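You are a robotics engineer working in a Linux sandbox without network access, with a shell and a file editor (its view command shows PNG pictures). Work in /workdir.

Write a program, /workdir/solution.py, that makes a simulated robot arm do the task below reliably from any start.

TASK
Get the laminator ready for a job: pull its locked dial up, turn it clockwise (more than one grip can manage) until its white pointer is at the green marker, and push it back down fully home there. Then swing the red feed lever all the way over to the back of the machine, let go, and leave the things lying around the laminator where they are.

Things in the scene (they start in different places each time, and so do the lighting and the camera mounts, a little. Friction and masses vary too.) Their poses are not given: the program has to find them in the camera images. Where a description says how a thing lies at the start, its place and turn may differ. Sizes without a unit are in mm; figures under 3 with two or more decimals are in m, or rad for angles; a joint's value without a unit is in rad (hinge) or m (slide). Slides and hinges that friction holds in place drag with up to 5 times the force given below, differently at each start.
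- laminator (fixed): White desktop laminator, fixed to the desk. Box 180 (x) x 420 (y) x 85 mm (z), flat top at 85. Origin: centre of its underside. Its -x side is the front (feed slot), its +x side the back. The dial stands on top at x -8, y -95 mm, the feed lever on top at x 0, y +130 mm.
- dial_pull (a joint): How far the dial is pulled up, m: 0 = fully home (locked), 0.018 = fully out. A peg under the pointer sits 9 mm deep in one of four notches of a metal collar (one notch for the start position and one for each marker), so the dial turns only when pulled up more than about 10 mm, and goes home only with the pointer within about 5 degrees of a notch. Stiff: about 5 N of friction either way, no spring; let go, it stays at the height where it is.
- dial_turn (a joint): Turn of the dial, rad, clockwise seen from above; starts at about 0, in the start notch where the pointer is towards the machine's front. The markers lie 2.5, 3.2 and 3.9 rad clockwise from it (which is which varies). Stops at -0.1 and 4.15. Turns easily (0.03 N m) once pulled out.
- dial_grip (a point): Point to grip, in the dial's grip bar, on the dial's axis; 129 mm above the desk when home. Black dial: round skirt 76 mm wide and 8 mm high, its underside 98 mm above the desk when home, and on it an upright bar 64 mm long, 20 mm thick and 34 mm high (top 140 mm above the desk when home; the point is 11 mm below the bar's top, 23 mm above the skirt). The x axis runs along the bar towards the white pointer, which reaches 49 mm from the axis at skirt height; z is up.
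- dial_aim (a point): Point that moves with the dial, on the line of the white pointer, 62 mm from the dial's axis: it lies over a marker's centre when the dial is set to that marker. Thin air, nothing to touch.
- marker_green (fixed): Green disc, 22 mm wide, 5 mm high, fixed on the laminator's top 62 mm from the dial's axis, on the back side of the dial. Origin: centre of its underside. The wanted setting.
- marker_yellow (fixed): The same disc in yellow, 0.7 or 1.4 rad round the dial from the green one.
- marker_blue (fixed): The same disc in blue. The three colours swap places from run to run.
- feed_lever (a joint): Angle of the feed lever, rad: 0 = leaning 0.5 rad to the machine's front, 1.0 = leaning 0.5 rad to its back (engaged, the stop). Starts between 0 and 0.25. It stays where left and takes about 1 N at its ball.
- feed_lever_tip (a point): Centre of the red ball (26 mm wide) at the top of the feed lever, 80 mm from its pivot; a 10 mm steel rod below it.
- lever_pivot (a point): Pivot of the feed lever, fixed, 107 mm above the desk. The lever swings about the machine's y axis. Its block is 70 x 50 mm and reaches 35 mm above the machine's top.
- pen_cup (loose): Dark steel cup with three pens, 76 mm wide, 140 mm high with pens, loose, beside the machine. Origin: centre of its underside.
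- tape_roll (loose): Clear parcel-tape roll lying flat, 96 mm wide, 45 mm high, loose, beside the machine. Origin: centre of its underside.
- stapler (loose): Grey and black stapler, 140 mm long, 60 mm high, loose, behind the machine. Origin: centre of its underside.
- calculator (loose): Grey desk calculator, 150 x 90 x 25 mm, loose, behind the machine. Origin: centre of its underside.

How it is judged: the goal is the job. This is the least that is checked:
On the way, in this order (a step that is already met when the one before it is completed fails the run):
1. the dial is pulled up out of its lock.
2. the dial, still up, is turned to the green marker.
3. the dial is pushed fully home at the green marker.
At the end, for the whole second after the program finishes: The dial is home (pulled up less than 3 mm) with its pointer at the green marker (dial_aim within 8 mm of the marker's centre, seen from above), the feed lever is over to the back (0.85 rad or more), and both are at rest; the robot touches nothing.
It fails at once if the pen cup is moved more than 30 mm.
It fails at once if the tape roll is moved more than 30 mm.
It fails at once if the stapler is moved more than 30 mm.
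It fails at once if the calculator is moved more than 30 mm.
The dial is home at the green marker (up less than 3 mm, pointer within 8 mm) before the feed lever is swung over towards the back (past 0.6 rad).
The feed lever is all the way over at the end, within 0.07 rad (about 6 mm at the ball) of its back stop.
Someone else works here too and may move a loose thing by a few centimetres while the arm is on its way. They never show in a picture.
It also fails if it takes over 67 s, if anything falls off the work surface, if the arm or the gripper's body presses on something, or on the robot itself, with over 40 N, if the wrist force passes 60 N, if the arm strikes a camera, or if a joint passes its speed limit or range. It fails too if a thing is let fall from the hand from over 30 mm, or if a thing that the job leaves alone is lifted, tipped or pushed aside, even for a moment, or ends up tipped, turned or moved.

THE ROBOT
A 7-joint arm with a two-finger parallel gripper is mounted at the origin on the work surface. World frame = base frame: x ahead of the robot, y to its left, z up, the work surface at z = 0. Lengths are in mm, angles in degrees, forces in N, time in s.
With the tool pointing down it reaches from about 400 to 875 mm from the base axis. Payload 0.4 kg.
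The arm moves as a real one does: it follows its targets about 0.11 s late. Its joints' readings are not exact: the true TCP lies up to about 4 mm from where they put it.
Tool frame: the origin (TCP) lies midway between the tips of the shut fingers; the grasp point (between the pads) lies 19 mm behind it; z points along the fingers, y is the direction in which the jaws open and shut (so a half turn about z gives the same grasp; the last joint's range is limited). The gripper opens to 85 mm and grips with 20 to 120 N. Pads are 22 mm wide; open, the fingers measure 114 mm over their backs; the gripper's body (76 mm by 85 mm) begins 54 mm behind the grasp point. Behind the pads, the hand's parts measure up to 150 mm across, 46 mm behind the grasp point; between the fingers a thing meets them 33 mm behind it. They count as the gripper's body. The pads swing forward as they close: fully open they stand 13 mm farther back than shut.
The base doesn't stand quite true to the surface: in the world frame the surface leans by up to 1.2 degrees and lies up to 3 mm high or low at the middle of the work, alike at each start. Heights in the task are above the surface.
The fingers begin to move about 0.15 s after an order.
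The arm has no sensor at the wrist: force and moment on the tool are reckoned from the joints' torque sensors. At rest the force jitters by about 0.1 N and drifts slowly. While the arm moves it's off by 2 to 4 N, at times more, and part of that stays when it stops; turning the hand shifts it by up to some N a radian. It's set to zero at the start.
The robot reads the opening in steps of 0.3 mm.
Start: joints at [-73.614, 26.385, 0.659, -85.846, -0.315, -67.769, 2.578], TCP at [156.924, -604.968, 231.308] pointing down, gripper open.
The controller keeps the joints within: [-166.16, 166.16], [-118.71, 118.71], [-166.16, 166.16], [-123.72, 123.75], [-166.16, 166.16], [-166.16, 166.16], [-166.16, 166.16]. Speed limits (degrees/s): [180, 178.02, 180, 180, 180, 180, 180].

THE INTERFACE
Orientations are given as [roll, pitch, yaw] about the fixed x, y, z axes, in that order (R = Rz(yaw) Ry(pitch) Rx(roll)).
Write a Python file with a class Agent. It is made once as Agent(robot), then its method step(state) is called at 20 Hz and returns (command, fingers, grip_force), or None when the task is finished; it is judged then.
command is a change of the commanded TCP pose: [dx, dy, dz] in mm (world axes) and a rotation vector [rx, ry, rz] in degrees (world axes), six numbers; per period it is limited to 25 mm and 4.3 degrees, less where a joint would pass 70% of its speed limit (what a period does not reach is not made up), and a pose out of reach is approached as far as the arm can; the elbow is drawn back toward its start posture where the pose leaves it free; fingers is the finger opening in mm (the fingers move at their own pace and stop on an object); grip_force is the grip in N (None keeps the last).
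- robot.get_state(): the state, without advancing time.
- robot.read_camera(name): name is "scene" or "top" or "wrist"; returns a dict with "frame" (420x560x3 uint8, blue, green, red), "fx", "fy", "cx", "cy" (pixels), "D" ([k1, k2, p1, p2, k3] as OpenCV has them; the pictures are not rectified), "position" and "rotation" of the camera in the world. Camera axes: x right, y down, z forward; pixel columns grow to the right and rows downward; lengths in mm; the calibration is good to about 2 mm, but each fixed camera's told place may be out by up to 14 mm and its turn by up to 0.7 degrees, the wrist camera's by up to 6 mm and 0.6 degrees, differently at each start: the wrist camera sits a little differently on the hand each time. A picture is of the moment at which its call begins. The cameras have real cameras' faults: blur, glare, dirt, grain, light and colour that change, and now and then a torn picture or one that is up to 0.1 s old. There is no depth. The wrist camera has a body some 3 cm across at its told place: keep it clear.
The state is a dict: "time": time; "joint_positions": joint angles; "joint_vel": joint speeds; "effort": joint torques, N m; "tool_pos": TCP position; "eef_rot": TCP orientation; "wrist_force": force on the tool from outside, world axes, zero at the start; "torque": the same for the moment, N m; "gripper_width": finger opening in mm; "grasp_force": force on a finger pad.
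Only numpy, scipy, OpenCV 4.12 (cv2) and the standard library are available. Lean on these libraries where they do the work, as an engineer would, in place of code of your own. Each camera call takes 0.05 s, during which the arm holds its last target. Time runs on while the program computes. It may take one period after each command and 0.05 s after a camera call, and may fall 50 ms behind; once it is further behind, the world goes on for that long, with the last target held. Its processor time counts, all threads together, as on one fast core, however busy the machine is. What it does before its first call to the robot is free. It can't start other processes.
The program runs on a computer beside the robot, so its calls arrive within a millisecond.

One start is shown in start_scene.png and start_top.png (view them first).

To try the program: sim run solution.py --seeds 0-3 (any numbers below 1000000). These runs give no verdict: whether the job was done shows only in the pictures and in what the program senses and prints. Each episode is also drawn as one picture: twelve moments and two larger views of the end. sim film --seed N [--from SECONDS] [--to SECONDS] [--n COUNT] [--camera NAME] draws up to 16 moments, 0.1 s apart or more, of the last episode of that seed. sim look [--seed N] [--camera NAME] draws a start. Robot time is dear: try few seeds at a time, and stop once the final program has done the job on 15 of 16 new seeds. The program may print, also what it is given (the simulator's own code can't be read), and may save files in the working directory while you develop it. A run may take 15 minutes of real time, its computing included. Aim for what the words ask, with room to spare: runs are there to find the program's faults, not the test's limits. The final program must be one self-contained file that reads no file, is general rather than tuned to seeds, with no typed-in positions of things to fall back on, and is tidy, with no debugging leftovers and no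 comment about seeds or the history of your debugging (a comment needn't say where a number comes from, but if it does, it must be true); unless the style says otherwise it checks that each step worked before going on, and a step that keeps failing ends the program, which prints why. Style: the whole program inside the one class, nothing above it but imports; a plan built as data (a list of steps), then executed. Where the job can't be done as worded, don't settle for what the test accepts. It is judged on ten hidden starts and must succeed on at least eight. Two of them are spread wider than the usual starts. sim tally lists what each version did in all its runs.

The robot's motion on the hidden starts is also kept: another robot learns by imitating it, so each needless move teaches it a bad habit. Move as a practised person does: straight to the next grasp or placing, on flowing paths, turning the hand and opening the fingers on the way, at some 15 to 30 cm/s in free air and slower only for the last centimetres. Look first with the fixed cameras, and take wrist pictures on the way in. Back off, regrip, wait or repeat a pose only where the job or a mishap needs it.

View /workdir/start_scene.png

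View /workdir/start_top.png

```bash
cd /workdir; ls -la; sim --help; sim run --help; sim look --help; sim film --help; python3 -V; nproc
```

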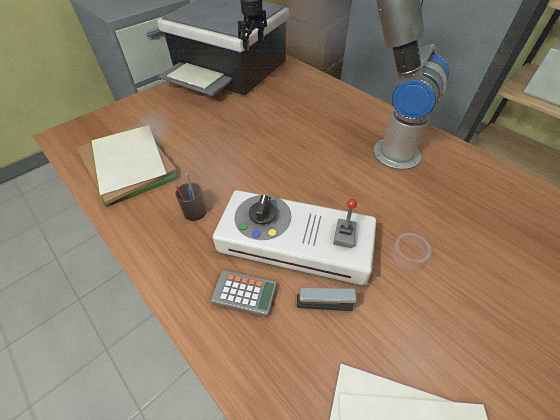

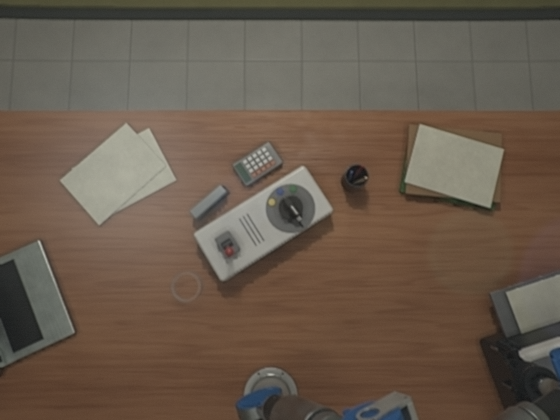

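```text
total 688
drwxr-xr-x  3 agent agent   4096 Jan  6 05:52 .
drwxr-xr-x 23 root  root    4096 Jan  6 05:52 ..
drwxr-xr-x  2 agent agent   4096 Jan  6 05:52 pics
-rw-r--r--  1 agent agent 436592 Jan  1  1970 start_scene.png
-rw-r--r--  1 agent agent 250426 Jan  1  1970 start_top.png
usage: sim [-h] {run,look,film,tally} ...

positional arguments:
  {run,look,film,tally}

options:
  -h, --help            show this help message and exit
usage: sim run [-h] [--seeds SEEDS] [--film] program

positional arguments:
  program

options:
  -h, --help     show this help message and exit
  --seeds SEEDS
  --film
usage: sim look [-h] [--seed SEED] [--camera CAMERA]

options:
  -h, --help       show this help message and exit
  --seed SEED
  --camera CAMERA
usage: sim film [-h] [--seed SEED] [--from START] [--to STOP] [--n N]
                [--camera CAMERA]

options:
  -h, --help       show this help message and exit
  --seed SEED
  --from START
  --to STOP
  --n N
  --camera CAMERA
Python 3.13.15
4
```

```bash
cd /workdir; mkdir -p dev data; cat > dev/probe.py <<'E'
import numpy as np, cv2, pickle, time, os
class Agent:
    def __init__(s, robot):
        s.r=robot
        out={'state':robot.get_state()}
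        for n in ('scene','top','wrist'):
            out[n]=[robot.read_camera(n) for _ in range(2)]
        k=len([f for f in os.listdir('/workdir/data') if f.startswith('p')])
        pickle.dump(out,open(f'/workdir/data/p{k:03d}.pkl','wb'))
        if k==0:
            print(out['state'])
        for n in ('scene','top','wrist'):
            if k<2: print(n,{a:b for a,b in out[n][0].items() if a!='frame'})
    def step(s,state): return None
E
sim run dev/probe.py --seeds 0-11; ls pics data; sim tally
```

```text
seed 0: ran (1.6 s)
  peaks (forces smoothed over 0.04 s; joint_speed as a share of its limit): {'wrist_N': 0.02, 'joint_speed': 0.0}
seed 1: ran (1.6 s)
  peaks (forces smoothed over 0.04 s; joint_speed as a share of its limit): {'wrist_N': 0.02, 'joint_speed': 0.0}
seed 2: ran (1.6 s)
  peaks (forces smoothed over 0.04 s; joint_speed as a share of its limit): {'wrist_N': 0.02, 'joint_speed': 0.0}
  printed:
    scene {'fx': 320.88875, 'fy': 320.94125, 'cx': 280.62, 'cy': 202.71, 'D': array([-3.283e-02,  3.659e-02, -2.300e-04,  3.000e-05, -1.260e-02]), 'position': array([920.62360133, 367.27441142, 801.54720678]), 'rotation': array([-142.48814832,    0.21835196,  137.81622618])}
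    top {'fx': 383.55333333333334, 'fy': 383.55333333333334, 'cx': 279.5, 'cy': 209.5, 'D': array([-0.05,  0.06,  0.  ,  0.  ,  0.  ]), 'position': array([ 428.509974  ,  -10.41462542, 1293.78833906]), 'rotation': array([-172.77222795,   -1.19370413,  -89.23523837])}
    wrist {'fx': 234.94916666666668, 'fy': 234.94916666666668, 'cx': 279.5, 'cy': 209.5, 'D': array([0., 0., 0., 0., 0.]), 'position': array([ 169.95810669, -683.67662985,  373.30145242]), 'rotation': array([ 1.61552463e+02,  6.21139872e-03, -1.65440116e+02])}
seed 3: ran (1.6 s)
  peaks (forces smoothed over 0.04 s; joint_speed as a share of its limit): {'wrist_N': 0.02, 'joint_speed': 0.0}
  printed:
    {'time': 0.0, 'joint_positions': array([-73.61375326,  26.4234007 ,   0.66315637, -85.8942596 ,
            -0.31003038, -67.76993836,   2.57836297]), 'joint_vel': array([ 0.01430579,  0.08151004, -0.02567064, -0.02599719, -0.01737889,
           -0.16417715,  0.00841068]), 'effort': array([ 1.00187427e-01, -2.67425145e+01, -9.47784209e-01,  1.04791594e+01,
           -4.13433441e-01,  3.13142370e-02,  1.84016288e-02]), 'tool_pos': array([ 156.86739351, -604.549518  ,  230.53467008]), 'eef_rot': array([-1.79995543e+02,  8.60419438e-02, -7.54582261e+01]), 'wrist_force': array([0., 0., 0.]), 'torque': array([-0.00165138, -0.00229571, -0.00351054]), 'grasp_force': 0.0, 'gripper_width': 85.462}
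    scene {'fx': 320.88875, 'fy': 320.94125, 'cx': 280.62, 'cy': 202.71, 'D': array([-3.283e-02,  3.659e-02, -2.300e-04,  3.000e-05, -1.260e-02]), 'position': array([922.46157395, 353.63361727, 803.33920088]), 'rotation': array([-1.42892284e+02,  7.57073994e-02,  1.37408443e+02])}
    top {'fx': 383.55333333333334, 'fy': 383.55333333333334, 'cx': 279.5, 'cy': 209.5, 'D': array([-0.05,  0.06,  0.  ,  0.  ,  0.  ]), 'position': array([ 440.60368656,  -26.71169004, 1292.87672366]), 'rotation': array([-174.68893671,    0.4161346 ,  -88.64818458])}
    wrist {'fx': 234.94916666666668, 'fy': 234.94916666666668, 'cx': 279.5, 'cy': 209.5, 'D': array([0., 0., 0., 0., 0.]), 'position': array([ 169.96488742, -683.67584766,  373.29420217]), 'rotation': array([ 1.61552463e+02,  6.21139872e-03, -1.65440116e+02])}
seed 4: ran (1.6 s)
  peaks (forces smoothed over 0.04 s; joint_speed as a share of its limit): {'wrist_N': 0.02, 'joint_speed': 0.0}
seed 5: ran (1.6 s)
  peaks (forces smoothed over 0.04 s; joint_speed as a share of its limit): {'wrist_N': 0.02, 'joint_speed': 0.0}
seed 6: ran (1.6 s)
  peaks (forces smoothed over 0.04 s; joint_speed as a share of its limit): {'wrist_N': 0.02, 'joint_speed': 0.0}
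seed 7: ran (1.6 s)
  peaks (forces smoothed over 0.04 s; joint_speed as a share of its limit): {'wrist_N': 0.02, 'joint_speed': 0.0}
seed 8: ran (1.6 s)
  peaks (forces smoothed over 0.04 s; joint_speed as a share of its limit): {'wrist_N': 0.02, 'joint_speed': 0.0}
seed 9: ran (1.6 s)
  peaks (forces smoothed over 0.04 s; joint_speed as a share of its limit): {'wrist_N': 0.02, 'joint_speed': 0.0}
seed 10: ran (1.6 s)
  peaks (forces smoothed over 0.04 s; joint_speed as a share of its limit): {'wrist_N': 0.02, 'joint_speed': 0.0}
seed 11: ran (1.6 s)
  peaks (forces smoothed over 0.04 s; joint_speed as a share of its limit): {'wrist_N': 0.02, 'joint_speed': 0.0}
12 run
data:
p000.pkl
p001.pkl
p002.pkl
p003.pkl
p004.pkl
p005.pkl
p006.pkl
p007.pkl
p008.pkl
p009.pkl
p010.pkl
p011.pkl

pics:
version 1, dev/probe.py: 12 runs, on seeds 0-11; peak wrist force 0 N, highest fall 0 mm, largest shift of a thing to be left alone 0 mm
The program as it stands hasn't run.
```

```bash
cd /workdir; cat > dev/mont.py <<'E'
import pickle,glob,cv2,numpy as np
P=[pickle.load(open(f,'rb')) for f in sorted(glob.glob('data/p*.pkl'))]
for n in ('scene','top'):
    ims=[p[n][0]['frame'] for p in P]
    cv2.imwrite(f'dev/{n}.png',np.vstack([np.hstack(ims[i:i+3]) for i in range(0,12,3)]))
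cv2.imwrite('dev/wrist.png',P[0]['wrist'][0]['frame'])
for p in P: print([ (np.round(p[n][0]['position']),np.round(p[n][0]['rotation'],1)) for n in ('scene','top')])
E
python3 dev/mont.py
```

View /workdir/dev/scene.png

View /workdir/dev/top.png

View /workdir/dev/wrist.png

```text
[(array([922., 354., 803.]), array([-1.429e+02,  1.000e-01,  1.374e+02])), (array([ 441.,  -27., 1293.]), array([-174.7,    0.4,  -88.6]))]
[(array([921., 367., 802.]), array([-142.5,    0.2,  137.8])), (array([ 429.,  -10., 1294.]), array([-172.8,   -1.2,  -89.2]))]
[(array([910., 336., 778.]), array([-143.5,   -0.8,  135.8])), (array([ 410.,  -23., 1280.]), array([-172.7,    0.7,  -91.1]))]
[(array([904., 355., 824.]), array([-143.5,   -1.2,  138.2])), (array([ 437.,  -37., 1265.]), array([-1.733e+02,  1.000e-01, -9.070e+01]))]
[(array([919., 376., 810.]), array([-141.5,   -0.3,  135.6])), (array([ 413.,  -38., 1279.]), array([-172.6,    1.1,  -89.6]))]
[(array([914., 348., 806.]), array([-142.9,   -1.2,  140.3])), (array([ 424.,  -14., 1269.]), array([-173.4,   -0.8,  -91.2]))]
[(array([896., 344., 780.]), array([-142.5,    0.2,  137.7])), (array([ 405.,  -37., 1266.]), array([-172.1,    0.9,  -88.1]))]
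[(array([908., 356., 815.]), array([-144. ,   -0.3,  137.3])), (array([ 448.,  -38., 1277.]), array([-174. ,   -0.2,  -89.1]))]
[(array([906., 366., 793.]), array([-142.4,   -0.6,  139. ])), (array([ 430.,  -22., 1288.]), array([-1.725e+02,  1.000e-01, -9.170e+01]))]
[(array([907., 367., 806.]), array([-144.4,   -0.4,  139.5])), (array([ 452.,  -41., 1291.]), array([-1.755e+02,  1.000e-01, -8.870e+01]))]
[(array([897., 373., 803.]), array([-142. ,   -0.6,  139. ])), (array([ 417.,  -34., 1293.]), array([-173.3,    1. ,  -90.3]))]
[(array([942., 359., 779.]), array([-139.4,    0.7,  135.2])), (array([ 446.,  -21., 1282.]), array([-174.1,   -1.4,  -88.8]))]
```

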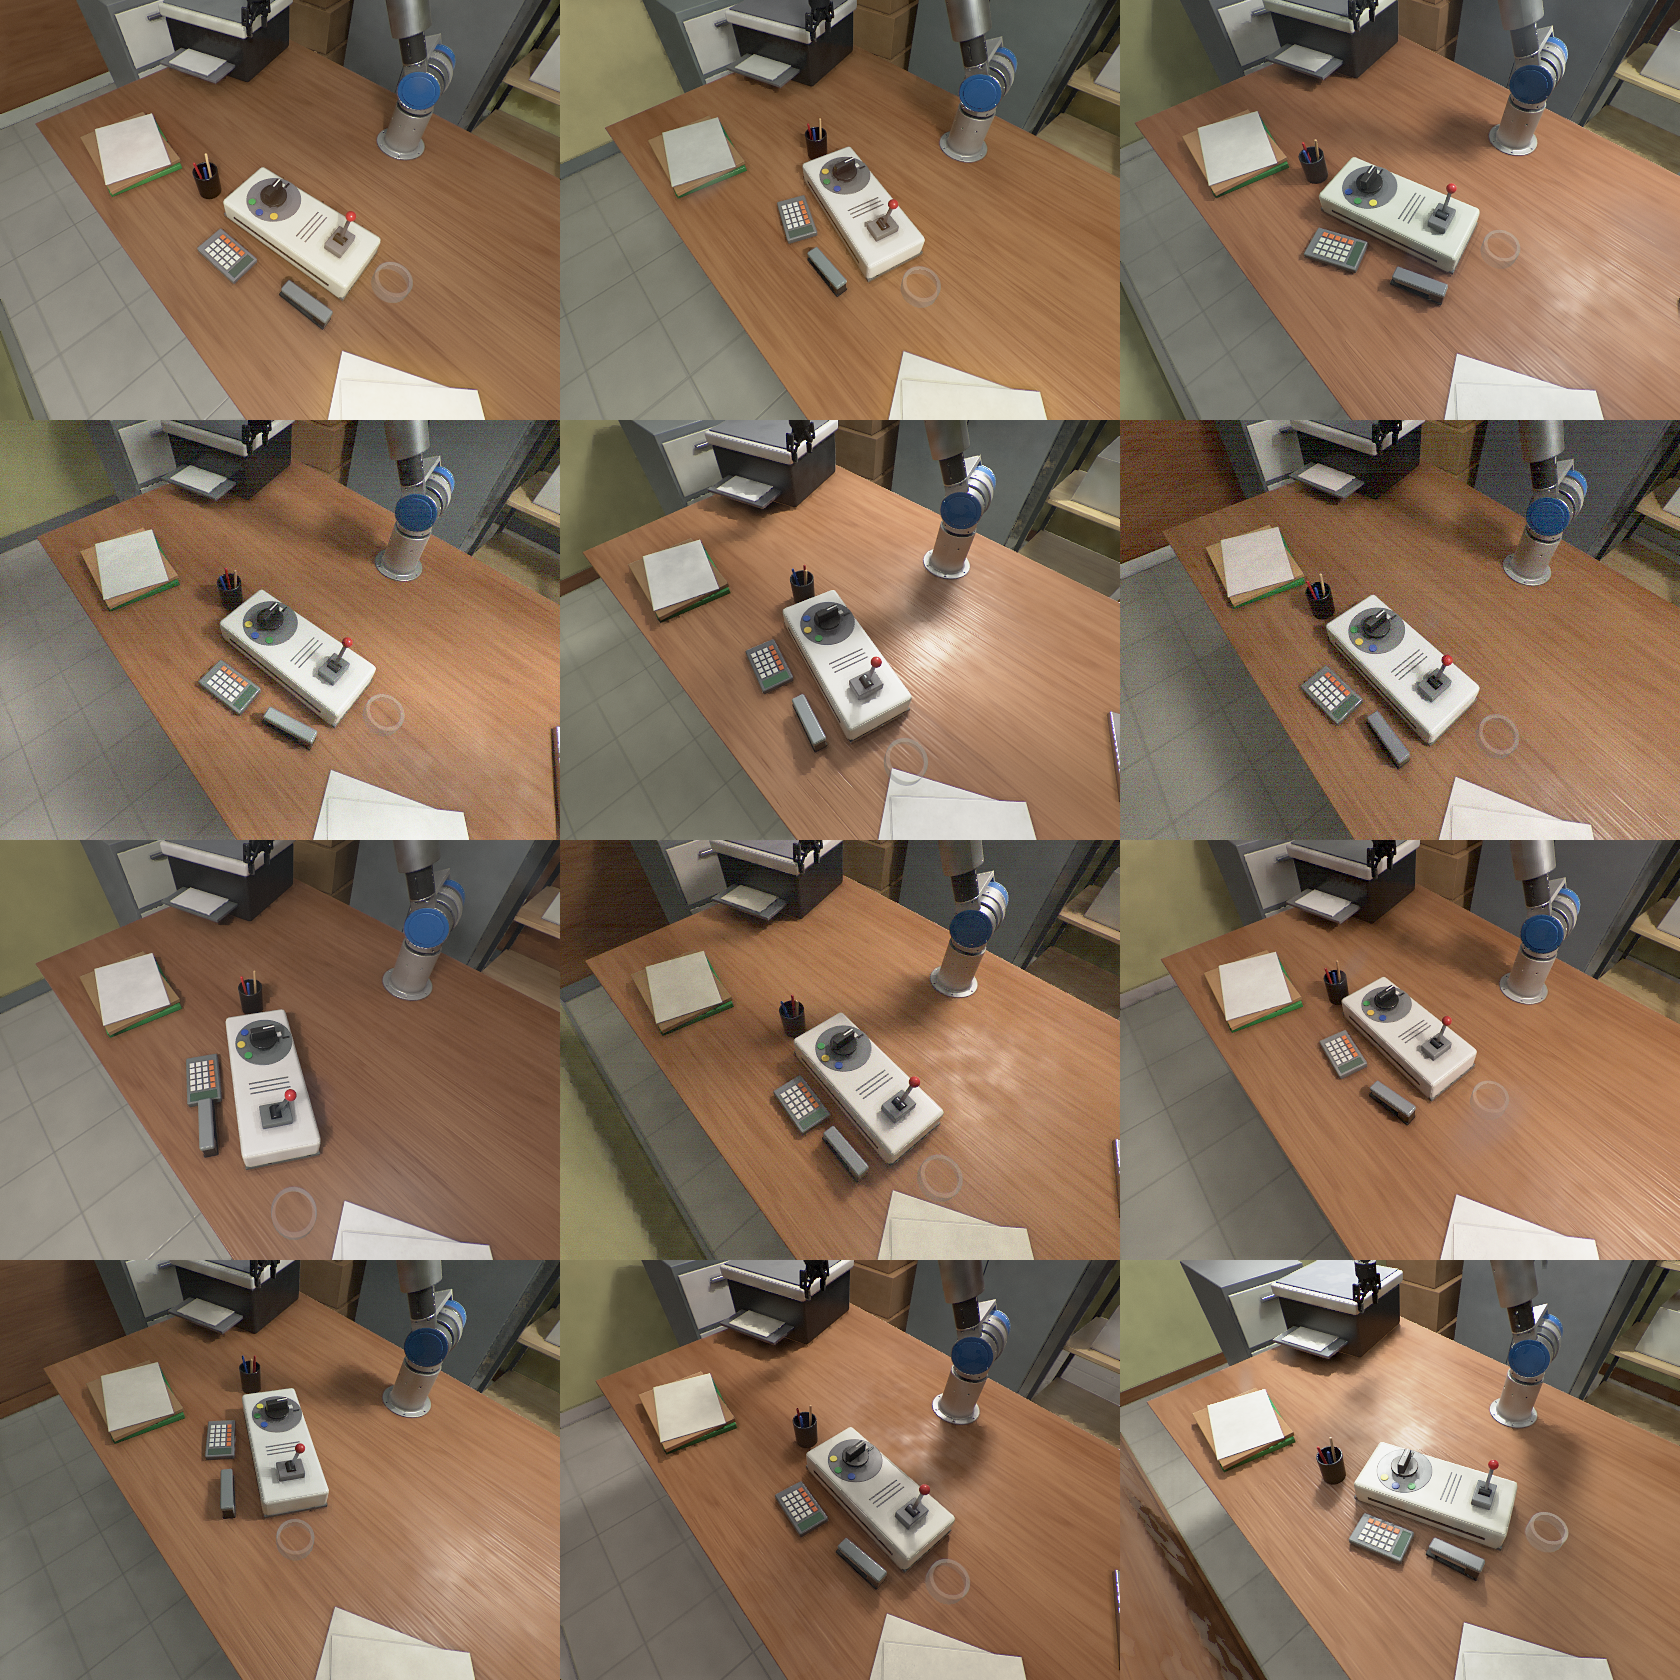

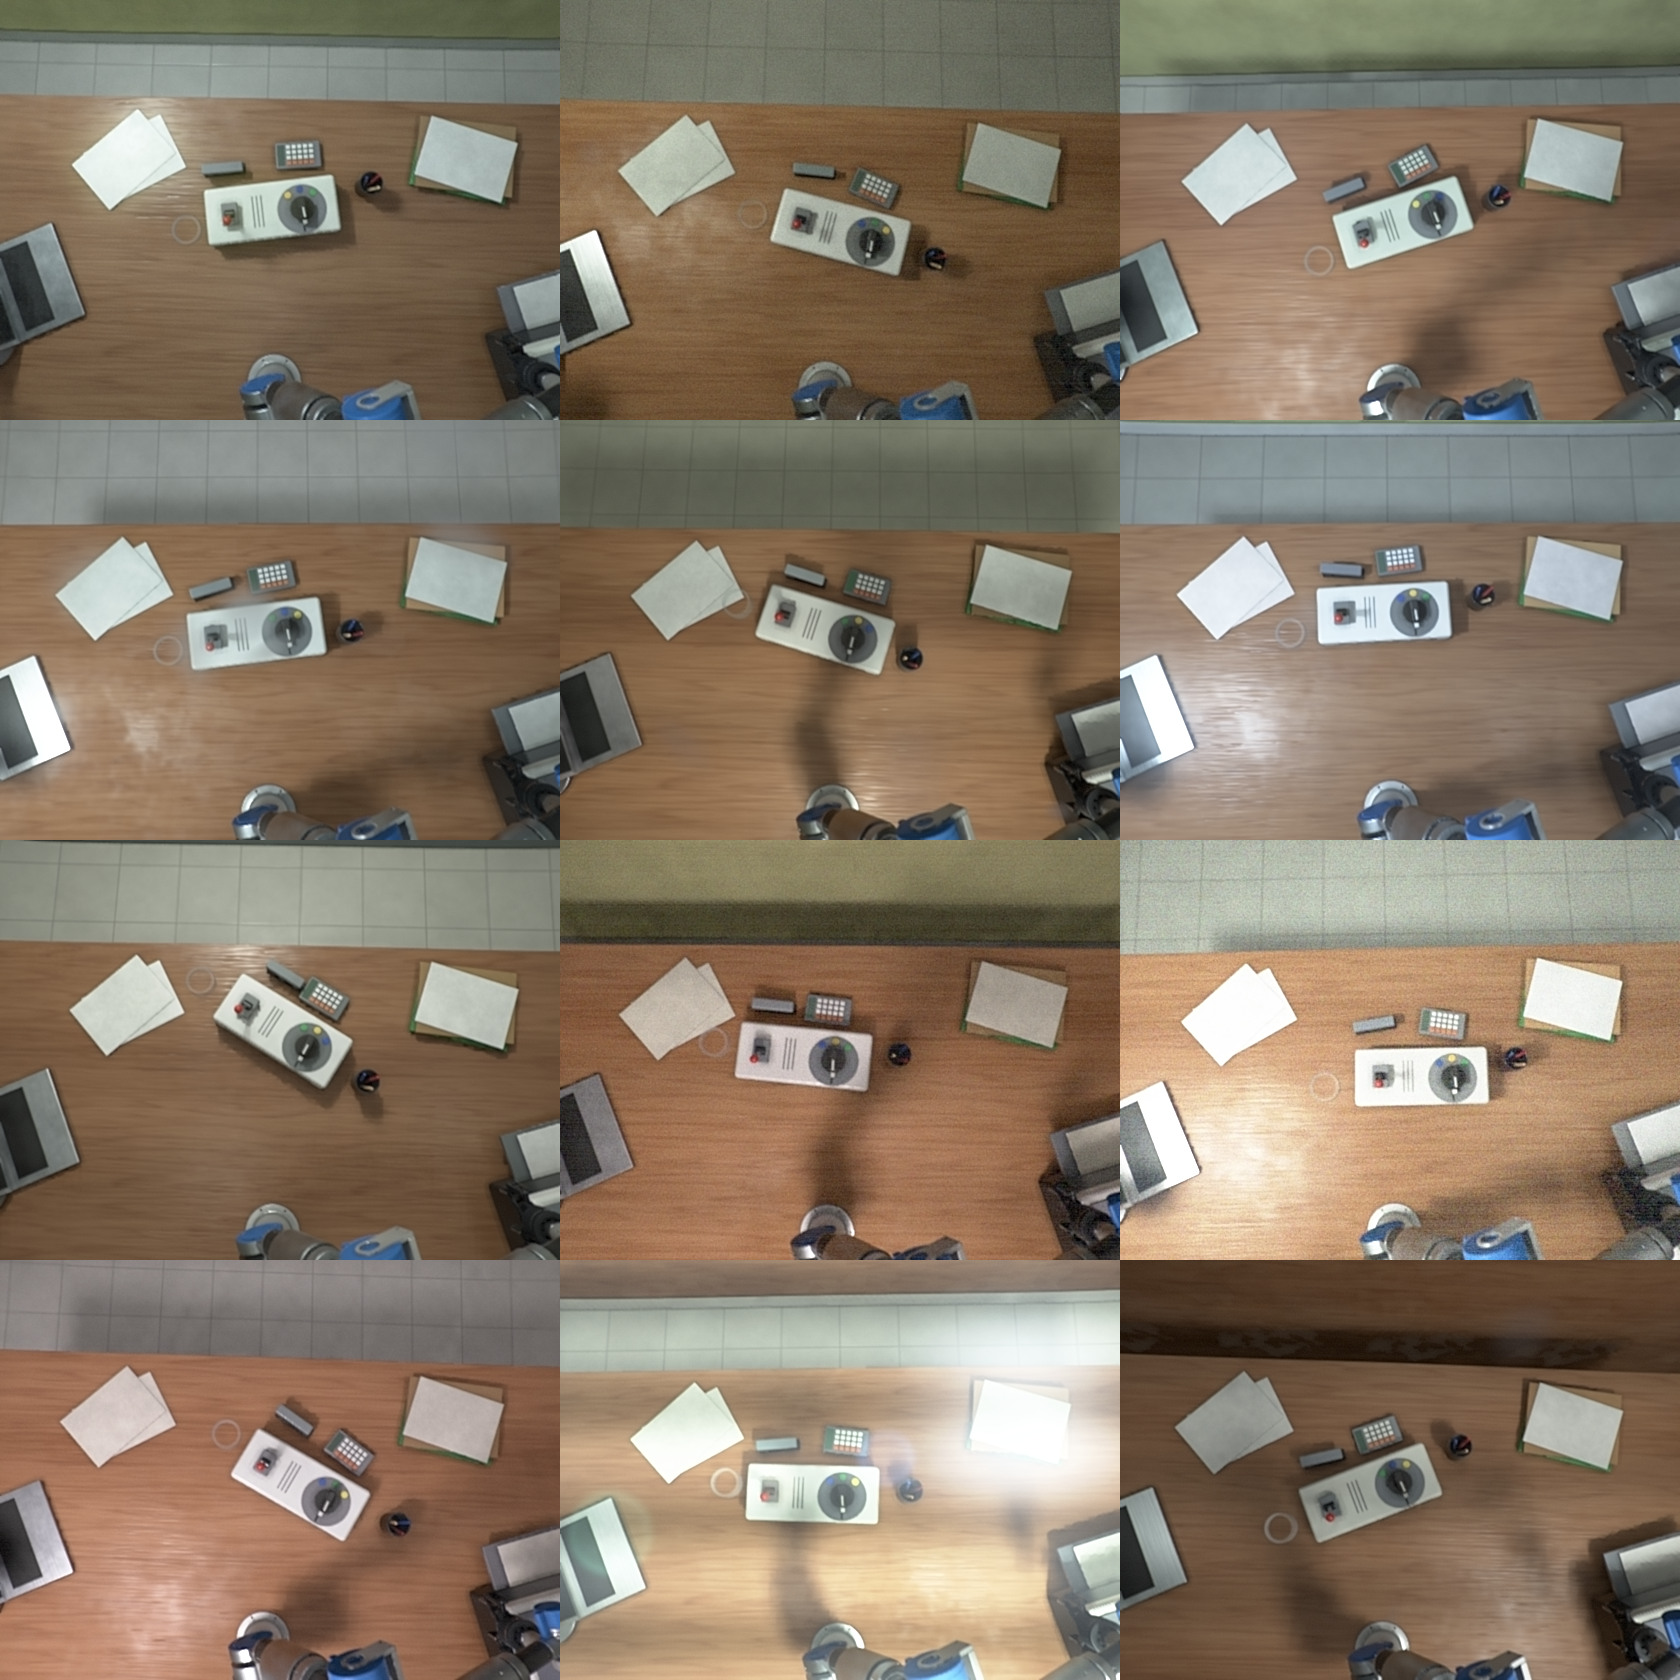

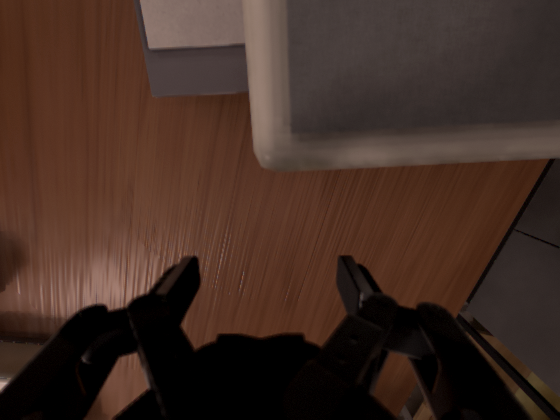

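```bash
cd /workdir; cat > dev/coarse.py <<'E'
import pickle,glob,cv2,numpy as np,time
from scipy.spatial.transform import Rotation as Ro
def project(cam,P):
    R=Ro.from_euler('xyz',cam['rotation'],degrees=True).as_matrix()
    p=(P-cam['position'])@R
    x,y=p[...,0]/p[...,2],p[...,1]/p[...,2]
    k1,k2,p1,p2,k3=cam['D']; r=x*x+y*y; g=1+r*(k1+r*(k2+r*k3))
    return np.stack([cam['fx']*(x*g+2*p1*x*y+p2*(r+2*x*x))+cam['cx'],cam['fy']*(y*g+p1*(r+2*y*y)+2*p2*x*y)+cam['cy']],-1)
def rect(cam,o,yaw,xs,ys,z):
    X,Y=np.meshgrid(xs,ys); c,s=np.cos(yaw),np.sin(yaw)
    uv=project(cam,np.stack([o[0]+c*X-s*Y,o[1]+s*X+c*Y,0*X+z],-1)).astype(np.float32)
    return cv2.remap(cam['frame'],uv,None,cv2.INTER_LINEAR,borderMode=cv2.BORDER_REPLICATE)
S=6
def tmpl(yaw):
    g=np.arange(-40,41)*S; X,Y=np.meshgrid(g,g); c,s=np.cos(yaw),np.sin(yaw)
    x,y=c*X+s*Y,-s*X+c*Y
    body=(abs(x)<90)&(abs(y)<210); ring=(abs(x)<110)&(abs(y)<230)
    t=np.where(body,1.,.25); r=np.hypot(x+8,y+95); t[r<76]=.45; t[r<38]=.1; t[(abs(x)<35)&(abs(y-130)<25)]=.35
    t=(t-t[ring].mean())*ring
    return (t/np.linalg.norm(t)).astype(np.float32)
yaws=np.radians(np.arange(-180,180,5)); T=[tmpl(a) for a in yaws]
def coarse(cam):
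    xs=np.arange(100,1150,S); ys=np.arange(-650,650,S)
    im=rect(cam,(0,0),0,xs,ys,85).min(2).astype(np.float32)
    im=np.log(im+20); 
    res=[cv2.minMaxLoc(cv2.matchTemplate(im,t,cv2.TM_CCORR)) for t in T]
    sc=np.array([r[1] for r in res]); k=sc.argmax(); u,v=res[k][3]
    far=abs((yaws-yaws[k]+np.pi)%(2*np.pi)-np.pi)>.6
    return np.array([xs[u+40],ys[v+40]]),yaws[k],sc[k],sc[far].max()
if __name__=='__main__':
    P=[pickle.load(open(f,'rb')) for f in sorted(glob.glob('data/p*.pkl'))]
    rows=[]
    for p in P:
        for n in('top','scene'):
            t=time.time();o,a,s,s2=coarse(p[n][0]); print(n,o,round(np.degrees(a)),round(s,1),round(s2,1),round(time.time()-t,3),end=' | ')
            rows.append(rect(p[n][0],o,a,np.arange(-120,120,1.),np.arange(-240,240,1.),85))
        print()
    cv2.imwrite('dev/r.png',np.vstack([np.hstack(rows[i:i+8]) for i in range(0,24,8)]))
E
python3 dev/coarse.py
```

View /workdir/dev/r.png

```text
top [550  10] 10 20.0 11.8 0.054 | scene [562  28] 10 17.7 9.7 0.039 | 
top [514 -38] -15 20.2 12.4 0.045 | scene [508 -20] -15 19.6 13.0 0.044 | 
top [526 -20] 15 17.2 10.6 0.041 | scene [550 -32] 15 17.4 10.2 0.043 | 
top [568  40] 5 15.5 9.4 0.044 | scene [550  34] 5 20.3 11.1 0.039 | 
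top [574  34] -15 20.0 10.9 0.047 | scene [580  28] -15 20.3 10.8 0.041 | 
top [616  16] 0 16.6 9.7 0.04 | scene [628  10] 0 20.9 13.7 0.04 | 
top [634 -20] -30 21.7 13.0 0.04 | scene [628  -8] -30 20.2 12.2 0.04 | 
top [556  76] -5 20.7 12.7 0.041 | scene [568  82] -5 19.9 11.1 0.042 | 
top [502 -92] 0 17.2 10.4 0.042 | scene [490 -86] 0 20.6 12.9 0.048 | 
top [ 502 -104] -30 19.3 11.8 0.042 | scene [508 -92] -30 20.7 13.4 0.042 | 
top [484  76] 0 12.2 7.0 0.044 | scene [502  70] 0 16.7 10.4 0.042 | 
top [502  40] 25 17.6 11.4 0.044 | scene [514  46] 20 12.2 11.1 0.049 |
```

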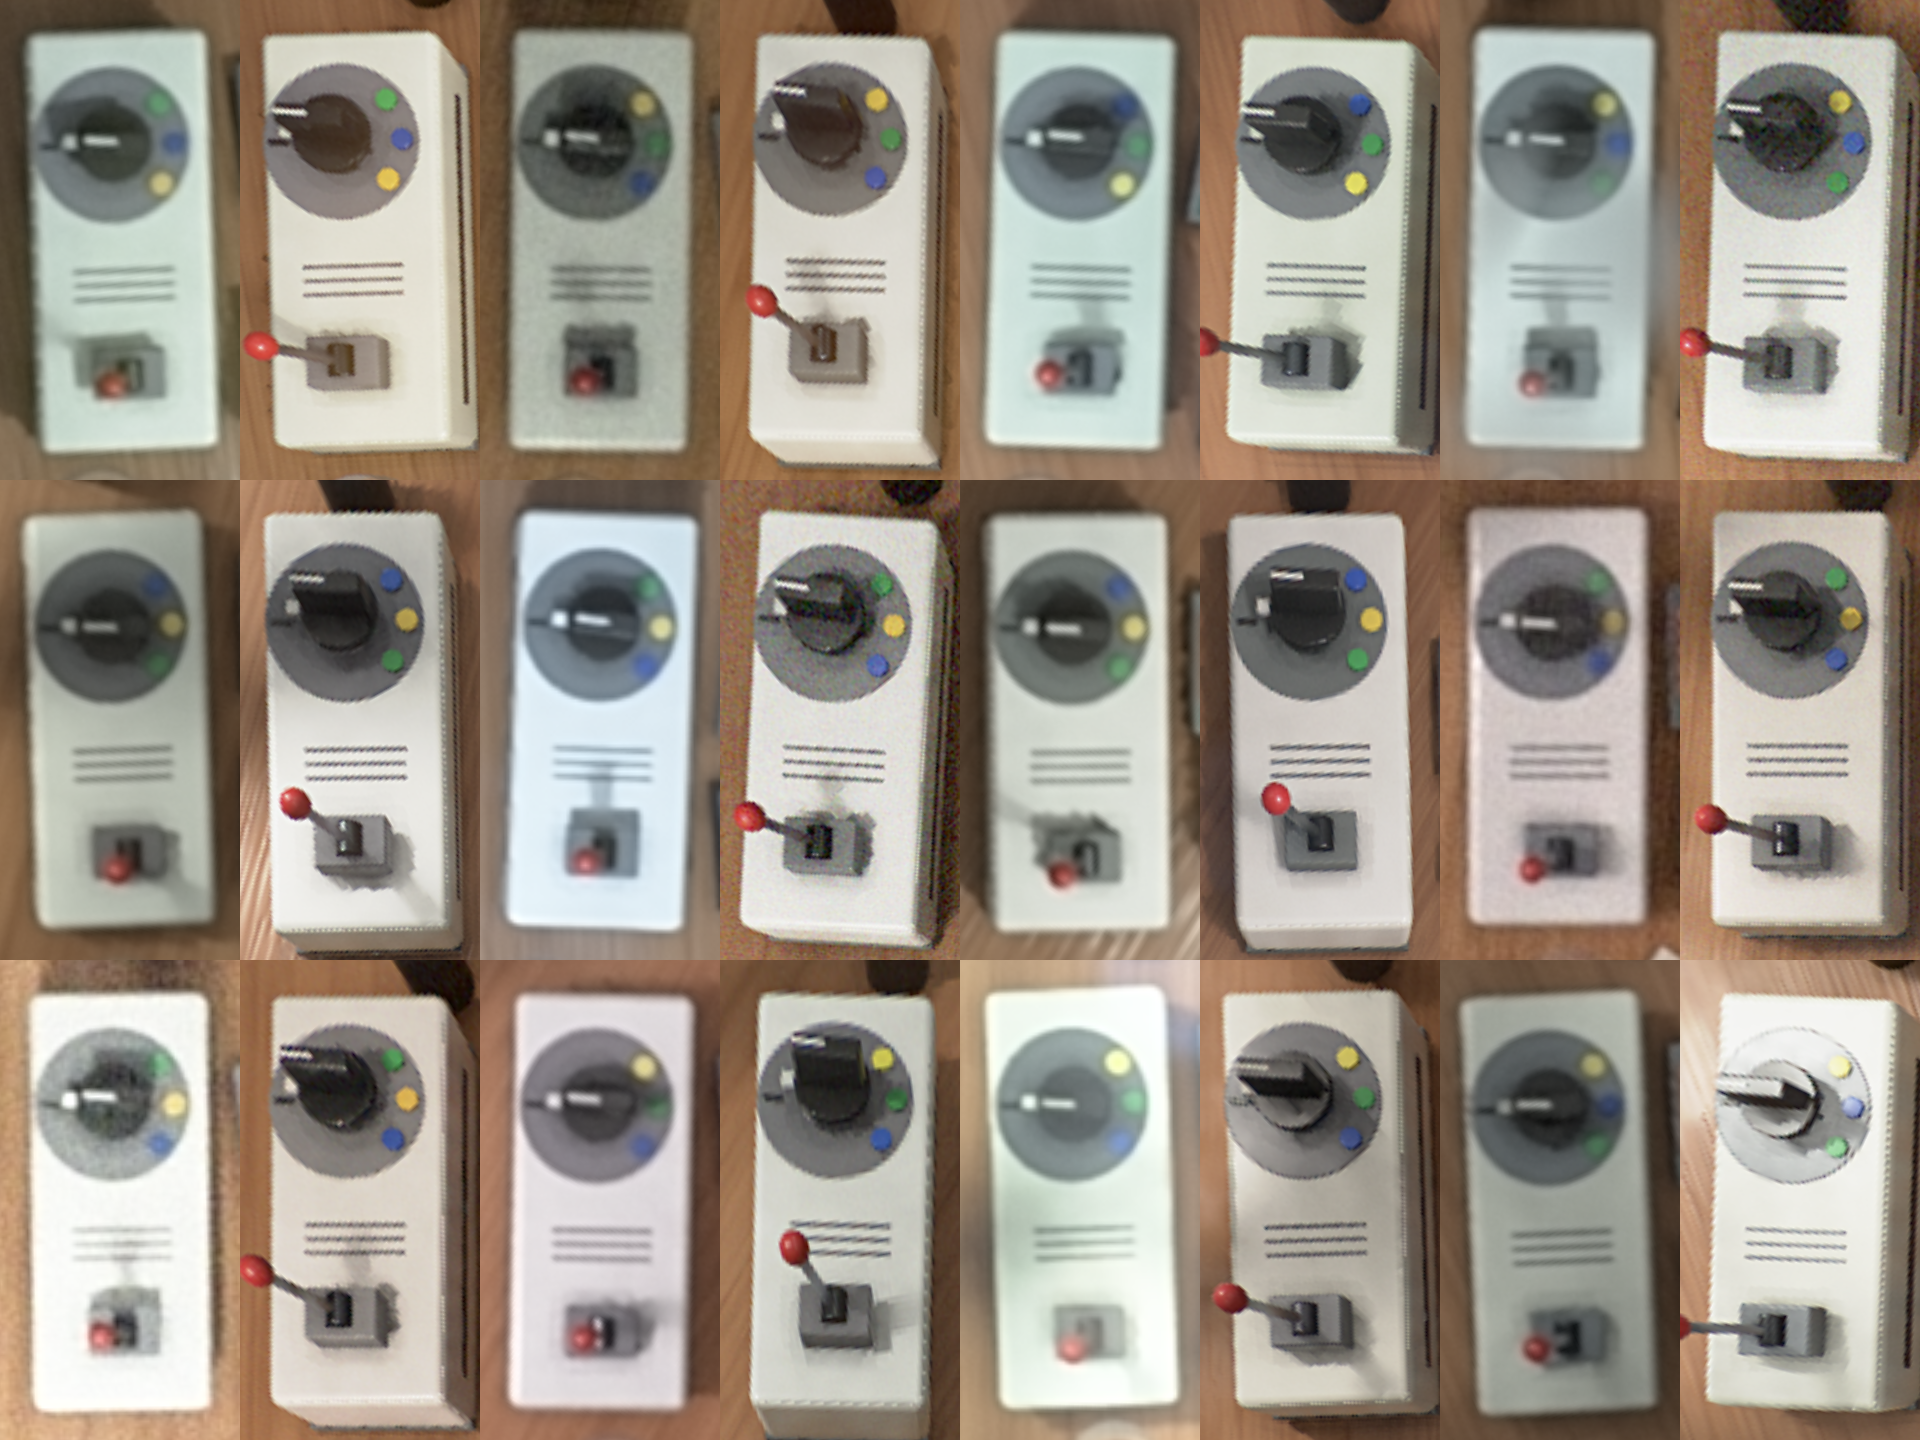

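```bash
cd /workdir; cat > dev/probe2.py <<'E'
import numpy as np, cv2, pickle, time, os, sys
from scipy.spatial.transform import Rotation as Ro
E
sed -n '3,/^if __name__/p' dev/coarse.py | head -n -1 >> dev/probe2.py
cat >> dev/probe2.py <<'E'
def down(y): return Ro.from_euler('xyz',[np.pi,0,y])
class Agent:
    def __init__(s, robot):
        s.r=robot; s.g=s.run(); s.log=[]; s.pics=[]
    def step(s,st):
        s.st=st; s.log.append((st,getattr(s,'p',None))); return next(s.g,None)
    def go(s,p,y,T,f=85,look=0):
        p0,y0,t0=s.p.copy(),s.y,s.st['time']; k=0
        while True:
            k+=1
            if look and k%look==0: s.pics.append((s.r.get_state(),s.r.read_camera('wrist')))
            u=min(1,(s.r.get_state()['time']+.05-t0)/T); w=u*u*(3-2*u)
            d=p0+w*(p-p0)-s.p; n=np.linalg.norm(d); d*=min(1,24/max(n,1e-9))
            dy=np.clip(y0+w*(y-y0)-s.y,-.07,.07); s.p=s.p+d; s.y+=dy
            yield [*d,0,0,np.degrees(dy)],f,30
            if u>=1 and n<24 and abs(dy)<.07: break
    def run(s):
        top=s.r.read_camera('top'); sc=s.r.read_camera('scene')
        o,a,_,_=coarse(top); s.p=s.st['tool_pos'].copy(); s.y=np.radians(s.st['eef_rot'][2])
        c,n=np.cos(a),np.sin(a); d=o+[-8*c+95*n,-8*n-95*c]
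        print(o,np.degrees(a))
        yield from s.go(np.r_[d,260],a,3.5,look=4)
        yield from s.go(np.r_[d,175],a,1,look=3)
        yield from s.go(np.r_[d,175],a,.6,look=4)
        print(s.st['joint_positions'],s.st['tool_pos'],s.p,s.st['eef_rot'],s.st['wrist_force'])
        sg=-1 if a-np.arctan2(d[1],d[0])>0 else 1
        yield from s.go(np.r_[d,175],a+sg*2.5,3.2,look=10)
        yield from s.go(np.r_[d,175],a+sg*2.5,.8,f=20,look=6)
        print(s.st['joint_positions'],s.st['tool_pos'],s.p,s.st['eef_rot'],s.st['wrist_force'])
        pickle.dump(dict(log=s.log,pics=s.pics,o=o,a=a,top=top,scene=sc),open(f'/workdir/data/w{int(o[0])}_{int(o[1])}.pkl','wb'))
E
sim run dev/probe2.py --seeds 12-15; ls data pics
```

```text
seed 12: ran (10.45 s)
  peaks (forces smoothed over 0.04 s; joint_speed as a share of its limit): {'wrist_N': 1.62, 'joint_speed': 0.41}
  printed:
    [586 -50] -5.0
    [-19.11723908  24.00772008   9.62293945 -97.33901466  -4.55191681
     -59.10537523  -2.95906713] [ 569.08370464 -144.19913401  175.28439863] [ 569.75064685 -143.94125038  175.        ] [-1.79998472e+02  7.19693389e-02 -4.98603232e+00] [-1.40401798 -0.0611269   0.1214959 ]
    [ -2.55718403  28.18644    -12.51266732 -92.68996961   6.78912139
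     -59.88067319 131.2311551 ] [ 569.77057849 -144.44616406  175.81651324] [ 569.75064685 -143.94125038  175.        ] [ 1.79994648e+02 -1.18599310e-02 -1.48253930e+02] [-1.69398318  3.10571636  1.21864941]
seed 13: ran (10.45 s)
  peaks (forces smoothed over 0.04 s; joint_speed as a share of its limit): {'wrist_N': 2.18, 'joint_speed': 0.41}
  printed:
    [616 100] 5.0
    [ -6.65187949  26.65008716  12.74120687 -93.35388805  -6.50260506
     -60.77478638   2.97611391] [615.80511577   4.2872805  175.40103682] [616.31023798   4.66425774 175.        ] [-1.79994494e+02  5.22631786e-02  5.00998017e+00] [ 3.60786603 -1.45329139  0.96748495]
    [ 10.51946172  30.83449294 -11.04795353 -88.28471655   6.41051495
     -61.51135405 136.21010586] [616.36475443   4.15242081 175.80893196] [616.31023798   4.66425774 175.        ] [ 1.79997425e+02 -1.09693494e-02 -1.38254139e+02] [4.07503563 2.78109025 0.86884024]
seed 14: ran (10.45 s)
  peaks (forces smoothed over 0.04 s; joint_speed as a share of its limit): {'wrist_N': 1.8, 'joint_speed': 0.41}
  printed:
    [538  46] 5.0
    [ -11.13106004   18.99841112   10.48987801 -104.70753609   -4.07916916
      -56.70960315   -3.94460262] [537.76588115 -49.74927975 175.40562193] [538.31023798 -49.33574226 175.        ] [1.79994784e+02 5.43543030e-02 5.01078719e+00] [ 0.86075289  1.13664274 -0.43984646]
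    [   7.415978     23.28755087  -12.71650738 -100.02088766    5.92837912
      -57.37462946  130.77507999] [538.28567675 -49.81830699 175.80220122] [538.31023798 -49.33574226 175.        ] [ 1.79979228e+02 -2.30814906e-02 -1.38254228e+02] [-0.72561893  1.82849118 -0.74280431]
seed 15: ran (10.45 s)
  peaks (forces smoothed over 0.04 s; joint_speed as a share of its limit): {'wrist_N': 2.1, 'joint_speed': 0.43}
  printed:
    [538 142] -29.999999999999996
    [   0.64075985   13.35944109   11.33792999 -112.43341416   -3.2187612
      -54.5423158    43.56112998] [483.12615212  63.17068899 175.46325427] [483.57179677  63.72758664 175.        ] [ 1.79959618e+02  1.86084654e-02 -2.99889708e+01] [-1.71576488  0.26626845  2.07385826]
    [   3.12219905   13.59652293    8.47600111 -111.83653691   -2.4596904
      -54.54250594 -100.44028017] [484.05186691  63.43913863 177.13392914] [483.57179677  63.72758664 175.        ] [1.79815399e+02 5.68640975e-02 1.13247182e+02] [-2.11855557 -3.99648371  1.81987624]
seed 12 drawn, picture: /workdir/pics/film_16_12.png
seed 13 drawn, picture: /workdir/pics/film_16_13.png
seed 14 drawn, picture: /workdir/pics/film_16_14.png
seed 15 drawn, picture: /workdir/pics/film_16_15.png
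4 run
data:
p000.pkl
p001.pkl
p002.pkl
p003.pkl
p004.pkl
p005.pkl
p006.pkl
p007.pkl
p008.pkl
p009.pkl
p010.pkl
p011.pkl
w538_142.pkl
w538_46.pkl
w586_-50.pkl
w616_100.pkl

pics:
film_16_12.png
film_16_13.png
film_16_14.png
film_16_15.png
```

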